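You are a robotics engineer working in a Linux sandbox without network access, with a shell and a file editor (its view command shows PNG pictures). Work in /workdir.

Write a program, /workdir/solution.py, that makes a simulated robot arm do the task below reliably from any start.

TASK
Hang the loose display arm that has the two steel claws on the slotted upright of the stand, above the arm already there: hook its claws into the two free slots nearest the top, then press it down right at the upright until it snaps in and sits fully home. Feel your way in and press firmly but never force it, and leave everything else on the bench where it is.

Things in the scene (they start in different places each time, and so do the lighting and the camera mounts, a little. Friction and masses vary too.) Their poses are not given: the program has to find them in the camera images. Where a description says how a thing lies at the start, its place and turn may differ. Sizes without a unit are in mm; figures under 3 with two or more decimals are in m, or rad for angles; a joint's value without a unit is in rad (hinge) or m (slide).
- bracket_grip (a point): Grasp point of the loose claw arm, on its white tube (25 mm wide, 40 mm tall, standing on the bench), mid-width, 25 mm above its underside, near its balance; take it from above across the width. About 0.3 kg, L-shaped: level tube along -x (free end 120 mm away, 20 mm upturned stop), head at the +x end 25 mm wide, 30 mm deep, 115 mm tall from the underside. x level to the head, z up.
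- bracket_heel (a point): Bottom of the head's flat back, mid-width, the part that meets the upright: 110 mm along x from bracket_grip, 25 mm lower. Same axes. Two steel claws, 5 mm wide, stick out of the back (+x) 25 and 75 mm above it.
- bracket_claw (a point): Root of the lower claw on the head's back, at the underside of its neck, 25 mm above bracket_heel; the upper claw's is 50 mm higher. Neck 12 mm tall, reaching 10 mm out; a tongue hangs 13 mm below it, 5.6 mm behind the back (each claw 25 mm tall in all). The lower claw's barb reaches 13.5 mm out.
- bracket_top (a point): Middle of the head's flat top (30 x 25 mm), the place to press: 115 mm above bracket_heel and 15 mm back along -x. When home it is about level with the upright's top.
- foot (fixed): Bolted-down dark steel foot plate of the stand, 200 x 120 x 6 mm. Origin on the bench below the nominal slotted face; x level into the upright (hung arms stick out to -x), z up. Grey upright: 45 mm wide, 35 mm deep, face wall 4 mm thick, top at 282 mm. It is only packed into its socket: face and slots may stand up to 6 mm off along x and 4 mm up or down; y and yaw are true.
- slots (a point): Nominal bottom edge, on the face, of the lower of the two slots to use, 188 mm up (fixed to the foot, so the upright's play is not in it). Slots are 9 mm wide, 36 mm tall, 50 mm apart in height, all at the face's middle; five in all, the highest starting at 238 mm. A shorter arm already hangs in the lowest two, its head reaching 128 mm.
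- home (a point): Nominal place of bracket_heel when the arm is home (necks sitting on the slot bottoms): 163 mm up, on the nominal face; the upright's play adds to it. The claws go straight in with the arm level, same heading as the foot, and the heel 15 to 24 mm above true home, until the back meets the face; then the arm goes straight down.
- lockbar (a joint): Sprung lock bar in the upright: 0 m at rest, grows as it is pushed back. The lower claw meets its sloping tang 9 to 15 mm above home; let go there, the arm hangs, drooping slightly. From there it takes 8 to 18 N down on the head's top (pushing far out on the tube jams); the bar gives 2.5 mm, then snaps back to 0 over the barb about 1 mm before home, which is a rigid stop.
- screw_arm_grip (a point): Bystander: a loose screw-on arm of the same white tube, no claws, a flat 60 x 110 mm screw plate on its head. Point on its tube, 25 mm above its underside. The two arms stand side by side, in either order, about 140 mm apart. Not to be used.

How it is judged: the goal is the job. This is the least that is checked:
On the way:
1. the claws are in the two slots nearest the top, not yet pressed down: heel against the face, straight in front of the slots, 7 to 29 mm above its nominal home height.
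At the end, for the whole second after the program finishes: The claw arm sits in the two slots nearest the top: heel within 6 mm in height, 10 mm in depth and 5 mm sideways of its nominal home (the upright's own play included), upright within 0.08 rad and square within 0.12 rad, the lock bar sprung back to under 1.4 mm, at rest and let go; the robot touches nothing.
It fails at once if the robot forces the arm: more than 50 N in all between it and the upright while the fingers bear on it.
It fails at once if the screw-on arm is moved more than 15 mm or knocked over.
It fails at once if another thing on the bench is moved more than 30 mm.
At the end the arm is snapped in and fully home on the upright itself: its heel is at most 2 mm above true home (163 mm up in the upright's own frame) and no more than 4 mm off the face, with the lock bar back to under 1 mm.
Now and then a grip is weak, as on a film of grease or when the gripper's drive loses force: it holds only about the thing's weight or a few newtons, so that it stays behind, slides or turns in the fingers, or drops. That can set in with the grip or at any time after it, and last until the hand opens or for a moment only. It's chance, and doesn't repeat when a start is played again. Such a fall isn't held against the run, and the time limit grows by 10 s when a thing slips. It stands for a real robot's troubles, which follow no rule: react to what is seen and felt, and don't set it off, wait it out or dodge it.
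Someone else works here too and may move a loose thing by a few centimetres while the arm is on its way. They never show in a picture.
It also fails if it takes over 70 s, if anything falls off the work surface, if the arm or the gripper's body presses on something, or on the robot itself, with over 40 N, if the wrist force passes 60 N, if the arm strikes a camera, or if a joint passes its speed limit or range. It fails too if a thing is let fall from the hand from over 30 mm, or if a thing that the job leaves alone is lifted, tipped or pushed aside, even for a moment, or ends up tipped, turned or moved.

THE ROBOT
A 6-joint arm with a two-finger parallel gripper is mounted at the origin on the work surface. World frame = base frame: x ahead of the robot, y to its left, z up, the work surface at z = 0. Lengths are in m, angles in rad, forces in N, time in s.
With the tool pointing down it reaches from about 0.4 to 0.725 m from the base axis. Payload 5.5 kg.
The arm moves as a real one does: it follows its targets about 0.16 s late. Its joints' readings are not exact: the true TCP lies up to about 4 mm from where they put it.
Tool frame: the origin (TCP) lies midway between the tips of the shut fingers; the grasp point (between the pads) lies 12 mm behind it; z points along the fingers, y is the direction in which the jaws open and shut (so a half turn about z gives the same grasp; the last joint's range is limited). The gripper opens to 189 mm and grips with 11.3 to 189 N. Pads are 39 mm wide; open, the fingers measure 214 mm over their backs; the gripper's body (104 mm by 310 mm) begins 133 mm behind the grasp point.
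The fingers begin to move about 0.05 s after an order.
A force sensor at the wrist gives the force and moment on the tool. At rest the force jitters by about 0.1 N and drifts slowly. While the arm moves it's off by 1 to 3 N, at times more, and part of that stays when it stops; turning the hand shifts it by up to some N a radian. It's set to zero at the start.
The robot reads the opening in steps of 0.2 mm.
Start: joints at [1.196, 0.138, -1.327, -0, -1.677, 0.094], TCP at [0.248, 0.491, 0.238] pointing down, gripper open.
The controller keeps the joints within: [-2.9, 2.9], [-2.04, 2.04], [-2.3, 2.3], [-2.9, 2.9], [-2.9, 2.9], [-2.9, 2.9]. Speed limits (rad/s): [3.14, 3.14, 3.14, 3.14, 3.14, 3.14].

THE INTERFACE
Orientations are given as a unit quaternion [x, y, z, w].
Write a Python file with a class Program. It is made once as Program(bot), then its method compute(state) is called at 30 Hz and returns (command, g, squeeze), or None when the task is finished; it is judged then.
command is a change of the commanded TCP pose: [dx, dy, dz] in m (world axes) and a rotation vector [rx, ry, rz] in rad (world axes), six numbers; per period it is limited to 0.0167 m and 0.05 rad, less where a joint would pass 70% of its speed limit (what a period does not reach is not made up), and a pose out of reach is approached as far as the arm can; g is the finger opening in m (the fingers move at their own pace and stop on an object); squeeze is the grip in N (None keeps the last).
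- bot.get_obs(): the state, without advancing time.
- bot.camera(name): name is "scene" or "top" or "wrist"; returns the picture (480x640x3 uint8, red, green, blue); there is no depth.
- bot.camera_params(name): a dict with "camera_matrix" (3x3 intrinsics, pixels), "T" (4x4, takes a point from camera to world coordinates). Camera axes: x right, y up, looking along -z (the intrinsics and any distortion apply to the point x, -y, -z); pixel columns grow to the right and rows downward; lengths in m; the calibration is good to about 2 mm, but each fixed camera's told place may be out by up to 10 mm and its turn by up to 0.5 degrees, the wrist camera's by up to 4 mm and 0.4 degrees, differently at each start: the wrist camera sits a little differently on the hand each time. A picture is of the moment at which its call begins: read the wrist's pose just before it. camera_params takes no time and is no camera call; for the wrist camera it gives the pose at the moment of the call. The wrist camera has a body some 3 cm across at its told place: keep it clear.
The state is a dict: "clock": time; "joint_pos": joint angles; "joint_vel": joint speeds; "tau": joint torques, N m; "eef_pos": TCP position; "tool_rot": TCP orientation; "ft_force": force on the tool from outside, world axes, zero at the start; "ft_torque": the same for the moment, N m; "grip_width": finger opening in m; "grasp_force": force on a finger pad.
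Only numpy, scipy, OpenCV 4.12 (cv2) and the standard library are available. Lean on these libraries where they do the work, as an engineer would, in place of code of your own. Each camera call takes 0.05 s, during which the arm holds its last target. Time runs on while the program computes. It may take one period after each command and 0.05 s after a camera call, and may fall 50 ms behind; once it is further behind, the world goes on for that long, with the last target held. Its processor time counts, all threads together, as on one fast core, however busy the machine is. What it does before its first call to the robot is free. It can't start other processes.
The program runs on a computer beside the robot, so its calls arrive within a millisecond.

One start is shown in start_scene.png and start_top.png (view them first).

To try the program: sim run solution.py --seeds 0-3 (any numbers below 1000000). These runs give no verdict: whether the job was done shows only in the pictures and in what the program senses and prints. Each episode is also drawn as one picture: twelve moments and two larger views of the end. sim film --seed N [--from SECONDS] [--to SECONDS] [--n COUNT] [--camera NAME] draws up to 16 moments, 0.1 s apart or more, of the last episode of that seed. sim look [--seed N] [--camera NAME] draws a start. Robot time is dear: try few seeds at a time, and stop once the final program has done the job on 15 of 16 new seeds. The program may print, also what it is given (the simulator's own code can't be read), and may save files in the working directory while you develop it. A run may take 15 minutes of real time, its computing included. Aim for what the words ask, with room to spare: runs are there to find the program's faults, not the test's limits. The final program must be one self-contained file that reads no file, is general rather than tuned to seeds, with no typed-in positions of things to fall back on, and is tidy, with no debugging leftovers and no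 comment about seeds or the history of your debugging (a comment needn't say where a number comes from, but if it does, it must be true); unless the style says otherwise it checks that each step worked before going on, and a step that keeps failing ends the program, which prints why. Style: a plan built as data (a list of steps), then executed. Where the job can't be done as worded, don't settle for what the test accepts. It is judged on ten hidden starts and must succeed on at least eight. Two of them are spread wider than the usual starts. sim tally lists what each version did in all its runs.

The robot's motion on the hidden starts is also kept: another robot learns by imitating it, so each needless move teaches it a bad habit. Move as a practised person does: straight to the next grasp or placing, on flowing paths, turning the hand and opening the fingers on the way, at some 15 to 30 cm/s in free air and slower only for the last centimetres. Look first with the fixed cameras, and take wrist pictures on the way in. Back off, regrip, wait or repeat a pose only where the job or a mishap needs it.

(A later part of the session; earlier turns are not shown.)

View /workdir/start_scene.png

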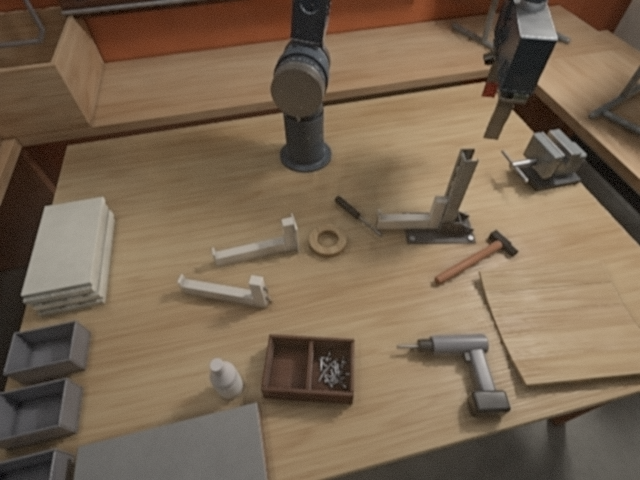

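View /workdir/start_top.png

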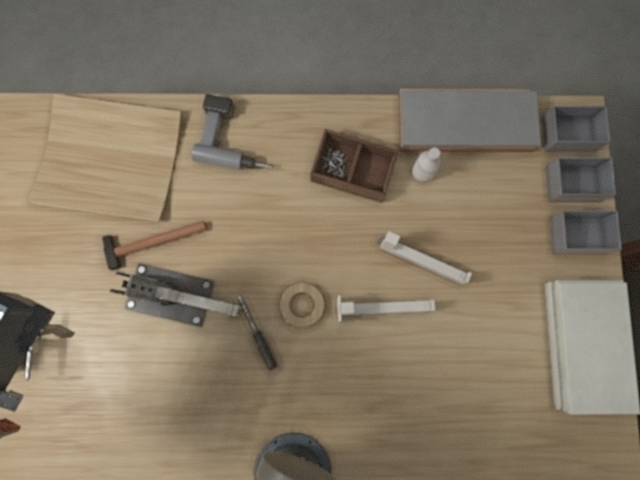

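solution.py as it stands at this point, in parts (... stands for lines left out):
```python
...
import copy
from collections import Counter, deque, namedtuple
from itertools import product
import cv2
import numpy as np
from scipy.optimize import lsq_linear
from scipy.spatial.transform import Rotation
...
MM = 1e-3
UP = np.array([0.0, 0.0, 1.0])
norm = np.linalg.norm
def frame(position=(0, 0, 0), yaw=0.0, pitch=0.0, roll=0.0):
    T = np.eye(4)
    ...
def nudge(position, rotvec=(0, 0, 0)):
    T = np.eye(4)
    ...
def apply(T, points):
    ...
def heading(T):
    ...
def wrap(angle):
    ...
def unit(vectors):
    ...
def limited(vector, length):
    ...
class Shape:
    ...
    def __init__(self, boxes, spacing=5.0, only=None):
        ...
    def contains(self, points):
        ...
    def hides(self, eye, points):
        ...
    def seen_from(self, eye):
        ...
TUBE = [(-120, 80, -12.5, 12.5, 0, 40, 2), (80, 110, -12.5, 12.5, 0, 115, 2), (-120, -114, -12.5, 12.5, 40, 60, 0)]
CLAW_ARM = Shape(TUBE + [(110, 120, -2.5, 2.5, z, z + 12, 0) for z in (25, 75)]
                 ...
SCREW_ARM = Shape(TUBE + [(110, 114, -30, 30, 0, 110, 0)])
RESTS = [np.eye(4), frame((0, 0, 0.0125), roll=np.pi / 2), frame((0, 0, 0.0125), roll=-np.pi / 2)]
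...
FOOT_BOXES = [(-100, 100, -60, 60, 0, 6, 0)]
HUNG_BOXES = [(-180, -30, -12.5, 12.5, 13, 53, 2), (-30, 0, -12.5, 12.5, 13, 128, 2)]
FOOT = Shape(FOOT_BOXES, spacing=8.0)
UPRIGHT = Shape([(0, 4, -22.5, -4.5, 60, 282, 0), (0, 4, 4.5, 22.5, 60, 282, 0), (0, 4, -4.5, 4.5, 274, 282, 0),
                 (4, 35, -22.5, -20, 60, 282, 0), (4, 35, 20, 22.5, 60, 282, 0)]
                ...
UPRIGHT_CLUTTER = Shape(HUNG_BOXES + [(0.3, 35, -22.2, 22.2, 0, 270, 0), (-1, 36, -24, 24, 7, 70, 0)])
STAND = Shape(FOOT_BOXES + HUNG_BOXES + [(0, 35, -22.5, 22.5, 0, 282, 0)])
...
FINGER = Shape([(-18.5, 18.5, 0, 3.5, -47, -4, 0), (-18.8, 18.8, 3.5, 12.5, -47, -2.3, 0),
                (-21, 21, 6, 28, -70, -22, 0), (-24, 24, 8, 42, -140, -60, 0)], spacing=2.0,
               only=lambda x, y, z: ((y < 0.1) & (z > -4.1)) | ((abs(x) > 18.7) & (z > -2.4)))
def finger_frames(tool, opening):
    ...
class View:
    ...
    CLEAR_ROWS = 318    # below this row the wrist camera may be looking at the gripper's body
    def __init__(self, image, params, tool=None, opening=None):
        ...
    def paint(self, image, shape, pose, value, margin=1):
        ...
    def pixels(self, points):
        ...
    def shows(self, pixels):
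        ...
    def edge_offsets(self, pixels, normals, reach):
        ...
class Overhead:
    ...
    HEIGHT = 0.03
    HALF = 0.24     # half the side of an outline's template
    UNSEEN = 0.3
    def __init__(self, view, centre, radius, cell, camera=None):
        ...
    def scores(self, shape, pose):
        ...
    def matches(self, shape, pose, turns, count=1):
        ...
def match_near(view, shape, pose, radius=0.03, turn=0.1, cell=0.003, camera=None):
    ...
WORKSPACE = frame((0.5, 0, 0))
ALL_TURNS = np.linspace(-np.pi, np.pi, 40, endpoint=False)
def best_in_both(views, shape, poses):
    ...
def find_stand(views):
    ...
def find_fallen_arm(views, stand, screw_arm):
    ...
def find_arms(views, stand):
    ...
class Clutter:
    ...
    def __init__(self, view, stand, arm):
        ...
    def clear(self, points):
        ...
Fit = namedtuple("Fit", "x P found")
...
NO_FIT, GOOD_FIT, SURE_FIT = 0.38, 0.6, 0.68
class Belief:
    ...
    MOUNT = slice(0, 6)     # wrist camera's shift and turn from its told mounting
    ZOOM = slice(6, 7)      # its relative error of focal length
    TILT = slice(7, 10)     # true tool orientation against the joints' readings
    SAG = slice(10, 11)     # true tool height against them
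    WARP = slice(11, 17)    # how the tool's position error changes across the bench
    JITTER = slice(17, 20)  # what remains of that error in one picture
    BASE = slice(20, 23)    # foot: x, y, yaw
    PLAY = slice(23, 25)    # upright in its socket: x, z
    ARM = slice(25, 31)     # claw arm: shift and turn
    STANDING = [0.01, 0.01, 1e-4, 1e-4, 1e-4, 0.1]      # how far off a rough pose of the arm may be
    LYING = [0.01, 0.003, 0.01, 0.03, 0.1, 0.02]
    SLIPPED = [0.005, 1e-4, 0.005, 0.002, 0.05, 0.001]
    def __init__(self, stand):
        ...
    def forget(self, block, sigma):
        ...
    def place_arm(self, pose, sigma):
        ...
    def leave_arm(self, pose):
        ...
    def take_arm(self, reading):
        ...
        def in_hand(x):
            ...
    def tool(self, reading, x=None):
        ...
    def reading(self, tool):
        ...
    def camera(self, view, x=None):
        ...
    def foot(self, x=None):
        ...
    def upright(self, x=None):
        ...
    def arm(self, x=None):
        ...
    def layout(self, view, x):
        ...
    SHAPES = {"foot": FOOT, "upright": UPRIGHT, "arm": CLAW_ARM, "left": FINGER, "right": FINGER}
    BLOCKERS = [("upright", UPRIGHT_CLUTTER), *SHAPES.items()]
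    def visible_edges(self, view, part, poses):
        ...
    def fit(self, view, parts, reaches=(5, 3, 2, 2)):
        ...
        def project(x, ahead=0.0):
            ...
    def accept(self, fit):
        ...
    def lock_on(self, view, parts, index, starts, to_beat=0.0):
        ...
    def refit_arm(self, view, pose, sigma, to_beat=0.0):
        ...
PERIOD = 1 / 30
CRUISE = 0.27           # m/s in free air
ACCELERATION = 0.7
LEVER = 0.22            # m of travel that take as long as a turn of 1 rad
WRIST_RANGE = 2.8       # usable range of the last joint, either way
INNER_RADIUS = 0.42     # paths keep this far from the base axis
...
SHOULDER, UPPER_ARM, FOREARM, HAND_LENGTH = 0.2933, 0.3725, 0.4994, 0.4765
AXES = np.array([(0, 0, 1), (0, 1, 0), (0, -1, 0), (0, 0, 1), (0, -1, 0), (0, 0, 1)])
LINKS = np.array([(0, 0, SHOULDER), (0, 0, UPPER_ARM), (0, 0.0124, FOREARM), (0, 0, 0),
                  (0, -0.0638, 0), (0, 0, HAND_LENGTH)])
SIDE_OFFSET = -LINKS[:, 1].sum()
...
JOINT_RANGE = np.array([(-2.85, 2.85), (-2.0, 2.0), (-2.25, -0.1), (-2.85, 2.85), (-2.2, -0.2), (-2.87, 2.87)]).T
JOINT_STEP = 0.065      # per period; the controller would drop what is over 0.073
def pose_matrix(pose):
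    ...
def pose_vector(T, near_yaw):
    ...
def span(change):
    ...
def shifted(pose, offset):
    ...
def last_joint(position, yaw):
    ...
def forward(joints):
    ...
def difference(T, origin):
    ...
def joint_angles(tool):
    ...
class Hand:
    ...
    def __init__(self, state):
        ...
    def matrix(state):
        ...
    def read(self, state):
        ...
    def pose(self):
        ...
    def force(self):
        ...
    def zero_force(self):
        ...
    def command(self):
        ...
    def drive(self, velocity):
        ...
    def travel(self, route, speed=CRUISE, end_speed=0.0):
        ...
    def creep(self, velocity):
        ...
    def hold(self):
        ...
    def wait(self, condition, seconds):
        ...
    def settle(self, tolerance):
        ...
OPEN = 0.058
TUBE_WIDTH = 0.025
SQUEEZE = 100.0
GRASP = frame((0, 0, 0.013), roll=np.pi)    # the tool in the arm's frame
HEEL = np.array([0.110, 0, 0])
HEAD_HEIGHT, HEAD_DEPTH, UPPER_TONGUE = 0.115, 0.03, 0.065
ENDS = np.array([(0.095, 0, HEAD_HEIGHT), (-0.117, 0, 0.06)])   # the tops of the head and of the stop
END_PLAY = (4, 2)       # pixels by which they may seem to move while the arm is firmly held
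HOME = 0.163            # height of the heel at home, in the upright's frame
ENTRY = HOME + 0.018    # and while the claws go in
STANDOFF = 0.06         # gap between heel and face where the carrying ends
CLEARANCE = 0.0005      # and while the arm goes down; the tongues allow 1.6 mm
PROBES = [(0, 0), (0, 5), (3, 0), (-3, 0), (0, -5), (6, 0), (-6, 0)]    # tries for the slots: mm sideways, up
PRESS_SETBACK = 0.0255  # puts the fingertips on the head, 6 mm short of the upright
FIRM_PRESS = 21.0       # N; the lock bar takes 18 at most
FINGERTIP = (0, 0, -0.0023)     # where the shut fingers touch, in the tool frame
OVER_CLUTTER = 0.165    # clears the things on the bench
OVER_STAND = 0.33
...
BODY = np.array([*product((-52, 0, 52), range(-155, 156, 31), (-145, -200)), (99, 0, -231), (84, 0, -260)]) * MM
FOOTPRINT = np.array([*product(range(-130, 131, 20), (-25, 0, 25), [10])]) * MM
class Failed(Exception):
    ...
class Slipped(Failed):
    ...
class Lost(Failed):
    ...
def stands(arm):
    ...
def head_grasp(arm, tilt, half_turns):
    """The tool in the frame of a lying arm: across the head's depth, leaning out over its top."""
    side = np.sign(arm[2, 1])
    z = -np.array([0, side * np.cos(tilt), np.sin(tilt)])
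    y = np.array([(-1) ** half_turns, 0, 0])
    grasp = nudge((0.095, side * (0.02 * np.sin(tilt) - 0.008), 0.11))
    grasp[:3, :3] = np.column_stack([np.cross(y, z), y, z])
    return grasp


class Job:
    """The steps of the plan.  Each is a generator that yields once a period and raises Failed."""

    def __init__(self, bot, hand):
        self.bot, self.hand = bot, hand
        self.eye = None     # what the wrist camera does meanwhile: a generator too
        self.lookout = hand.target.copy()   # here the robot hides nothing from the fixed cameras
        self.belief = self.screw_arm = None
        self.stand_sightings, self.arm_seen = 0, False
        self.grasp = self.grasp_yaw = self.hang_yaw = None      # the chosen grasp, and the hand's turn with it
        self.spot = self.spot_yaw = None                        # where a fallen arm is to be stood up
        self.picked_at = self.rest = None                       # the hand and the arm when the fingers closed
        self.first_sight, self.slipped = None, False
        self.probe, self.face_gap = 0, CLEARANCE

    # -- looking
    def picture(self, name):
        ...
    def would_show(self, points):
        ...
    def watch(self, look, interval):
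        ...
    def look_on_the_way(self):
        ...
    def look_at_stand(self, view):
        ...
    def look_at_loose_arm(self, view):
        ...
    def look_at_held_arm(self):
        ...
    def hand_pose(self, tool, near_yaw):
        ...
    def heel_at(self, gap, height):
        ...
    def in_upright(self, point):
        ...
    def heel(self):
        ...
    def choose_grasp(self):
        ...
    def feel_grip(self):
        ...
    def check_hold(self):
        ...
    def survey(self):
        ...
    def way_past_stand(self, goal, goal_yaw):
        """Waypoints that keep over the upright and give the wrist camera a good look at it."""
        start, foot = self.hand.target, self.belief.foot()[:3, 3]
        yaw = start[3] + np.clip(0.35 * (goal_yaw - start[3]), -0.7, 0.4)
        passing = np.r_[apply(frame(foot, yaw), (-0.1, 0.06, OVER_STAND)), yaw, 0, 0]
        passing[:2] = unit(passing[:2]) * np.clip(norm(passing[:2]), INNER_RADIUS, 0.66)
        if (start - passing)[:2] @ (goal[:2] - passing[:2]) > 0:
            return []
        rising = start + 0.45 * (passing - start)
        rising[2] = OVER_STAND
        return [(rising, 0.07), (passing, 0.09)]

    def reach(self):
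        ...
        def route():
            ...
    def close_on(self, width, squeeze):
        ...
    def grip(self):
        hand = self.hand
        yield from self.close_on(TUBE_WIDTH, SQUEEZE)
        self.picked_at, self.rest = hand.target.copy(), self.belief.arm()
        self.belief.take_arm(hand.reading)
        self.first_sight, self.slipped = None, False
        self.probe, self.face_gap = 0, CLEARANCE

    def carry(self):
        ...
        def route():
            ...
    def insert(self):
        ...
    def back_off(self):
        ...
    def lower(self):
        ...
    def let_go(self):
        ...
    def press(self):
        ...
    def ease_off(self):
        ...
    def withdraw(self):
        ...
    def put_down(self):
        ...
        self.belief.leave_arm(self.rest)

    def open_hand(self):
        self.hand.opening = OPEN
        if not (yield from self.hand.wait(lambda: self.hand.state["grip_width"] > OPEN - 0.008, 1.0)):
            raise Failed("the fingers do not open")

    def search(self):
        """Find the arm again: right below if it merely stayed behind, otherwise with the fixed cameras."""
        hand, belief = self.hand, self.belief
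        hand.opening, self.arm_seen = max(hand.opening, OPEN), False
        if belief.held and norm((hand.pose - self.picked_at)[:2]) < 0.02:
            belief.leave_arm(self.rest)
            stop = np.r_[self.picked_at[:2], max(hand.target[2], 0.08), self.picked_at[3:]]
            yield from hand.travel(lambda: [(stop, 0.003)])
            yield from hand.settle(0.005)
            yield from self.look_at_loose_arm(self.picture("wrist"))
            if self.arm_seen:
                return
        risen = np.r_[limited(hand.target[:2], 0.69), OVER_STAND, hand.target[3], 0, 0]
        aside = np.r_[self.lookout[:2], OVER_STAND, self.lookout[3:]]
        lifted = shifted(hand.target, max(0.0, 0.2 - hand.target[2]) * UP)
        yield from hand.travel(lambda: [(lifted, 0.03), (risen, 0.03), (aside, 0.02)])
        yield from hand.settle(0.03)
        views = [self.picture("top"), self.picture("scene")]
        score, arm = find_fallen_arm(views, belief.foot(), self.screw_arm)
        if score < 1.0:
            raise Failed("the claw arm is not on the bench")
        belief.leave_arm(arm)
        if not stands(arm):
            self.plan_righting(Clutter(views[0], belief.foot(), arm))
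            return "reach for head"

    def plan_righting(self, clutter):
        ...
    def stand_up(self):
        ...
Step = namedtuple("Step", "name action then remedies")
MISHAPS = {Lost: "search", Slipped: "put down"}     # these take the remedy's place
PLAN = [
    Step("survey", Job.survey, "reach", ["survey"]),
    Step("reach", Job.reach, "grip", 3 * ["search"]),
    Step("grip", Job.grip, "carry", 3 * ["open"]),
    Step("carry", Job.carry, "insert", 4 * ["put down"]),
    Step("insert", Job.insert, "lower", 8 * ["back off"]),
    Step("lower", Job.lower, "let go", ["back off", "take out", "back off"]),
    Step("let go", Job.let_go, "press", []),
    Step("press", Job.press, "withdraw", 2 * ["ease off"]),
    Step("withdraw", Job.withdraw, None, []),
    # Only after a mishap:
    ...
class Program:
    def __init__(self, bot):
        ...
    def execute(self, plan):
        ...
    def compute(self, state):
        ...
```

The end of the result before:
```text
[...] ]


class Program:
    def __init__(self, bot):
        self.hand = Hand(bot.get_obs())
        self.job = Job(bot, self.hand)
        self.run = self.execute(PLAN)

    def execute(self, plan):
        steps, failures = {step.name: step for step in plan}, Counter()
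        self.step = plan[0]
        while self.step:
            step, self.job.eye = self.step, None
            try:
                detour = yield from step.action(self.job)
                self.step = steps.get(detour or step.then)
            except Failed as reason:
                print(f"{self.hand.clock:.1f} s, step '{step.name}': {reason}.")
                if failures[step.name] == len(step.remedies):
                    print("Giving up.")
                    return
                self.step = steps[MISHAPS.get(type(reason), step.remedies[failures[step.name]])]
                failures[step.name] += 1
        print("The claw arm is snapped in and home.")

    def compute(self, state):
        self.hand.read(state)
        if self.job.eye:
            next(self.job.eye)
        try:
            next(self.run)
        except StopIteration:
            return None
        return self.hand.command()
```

```bash
cd /workdir && python3 - <<'E'
a=open('act.py').read()
def rep(s,o,n):
    assert s.count(o)==1,o
    return s.replace(o,n)
a=rep(a,"        if (start - passing)[:2] @ (goal[:2] - passing[:2]) > 0:","        if self.stand_sightings and (start - passing)[:2] @ (goal[:2] - passing[:2]) > 0:")
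a=rep(a,'''    def search(self):
''','''    def search(self):
''')
a=rep(a,'''"""The steps of the plan.  Each is a generator that yields once a period and raises Failed."""''','''"""The steps of the plan.  Each is a generator that yields once a period and raises Failed if it
    does not work.  It may return the name of a step to take instead of the planned one."""''')
a=rep(a,"        self.first_sight, self.slipped = None, False\n        self.probe, self.face_gap = 0, CLEARANCE\n\n    # -- looking","        self.first_sight, self.slipped = None, False            # the held arm's ends in its first picture\n        self.probe, self.face_gap = 0, CLEARANCE                # the try for the slots, and the gap aimed at\n\n    # -- looking")
a=rep(a,"        self.probe, self.face_gap = 0, CLEARANCE\n\n    def carry","        self.probe, self.face_gap = 0, CLEARANCE\n\n    def carry")
open('act.py','w').write(a)
E
cat vis.py act.py > solution.py; python3 - <<'E'
import re,collections,ast
s=open('/workdir/solution.py').read();t=ast.parse(s);c=collections.Counter()
for n in ast.walk(t):
    for k in('id','attr','name','arg'):
        x=getattr(n,k,None)
        if isinstance(x,str):c[x]+=1
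defs={n.name for n in ast.walk(t) if isinstance(n,(ast.FunctionDef,ast.ClassDef,ast.alias))}|{n.id for n in ast.walk(t) if isinstance(n,ast.Name) and isinstance(n.ctx,ast.Store)}|{n.attr for n in ast.walk(t) if isinstance(n,ast.Attribute) and isinstance(n.ctx,ast.Store)}
print([d for d in defs if c[d]==1])
E
wc -l solution.py; sim run solution.py --seeds 100-103
```

```text
['compute', 'Program', 'numpy']
1202 solution.py
seed 100: ran (23.97 s, 0.64 s of it while the program computed)
  peaks (forces smoothed over 0.04 s; joint_speed as a share of its limit): {'wrist_N': 9.93, 'joint_speed': 0.39}
  printed:
    9.5 s, step 'insert': the claws have met the face beside the slots.
    11.8 s, step 'insert': the claws have met the face beside the slots.
    19.2 s, step 'press': the arm is not on the upright.
    22.0 s, step 'search': the claw arm is not on the bench.
    22.0 s, step 'search': the claw arm is not on the bench.
    Giving up.
seed 101: ran (28.17 s, 0.4 s of it while the program computed)
  peaks (forces smoothed over 0.04 s; joint_speed as a share of its limit): {'wrist_N': 15.04, 'joint_speed': 0.36}
  printed:
    6.6 s, step 'reach': the wrist camera does not find the claw arm.
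    The claw arm is snapped in and home.
seed 102: ran (15.42 s, 0.23 s of it while the program computed)
  peaks (forces smoothed over 0.04 s; joint_speed as a share of its limit): {'wrist_N': 12.72, 'joint_speed': 0.23}; upsets: ['bracket was moved 26 mm at 4.0 s']
  printed:
    The claw arm is snapped in and home.
seed 103: ran (15.21 s, 0.24 s of it while the program computed)
  peaks (forces smoothed over 0.04 s; joint_speed as a share of its limit): {'wrist_N': 12.64, 'joint_speed': 0.23}; upsets: ['bracket was moved 18 mm at 3.5 s']
  printed:
    The claw arm is snapped in and home.
seed 100 drawn, picture: /workdir/pics/film_46_100.png
seed 101 drawn, picture: /workdir/pics/film_46_101.png
seed 102 drawn, picture: /workdir/pics/film_46_102.png
seed 103 drawn, picture: /workdir/pics/film_46_103.png
4 run
```

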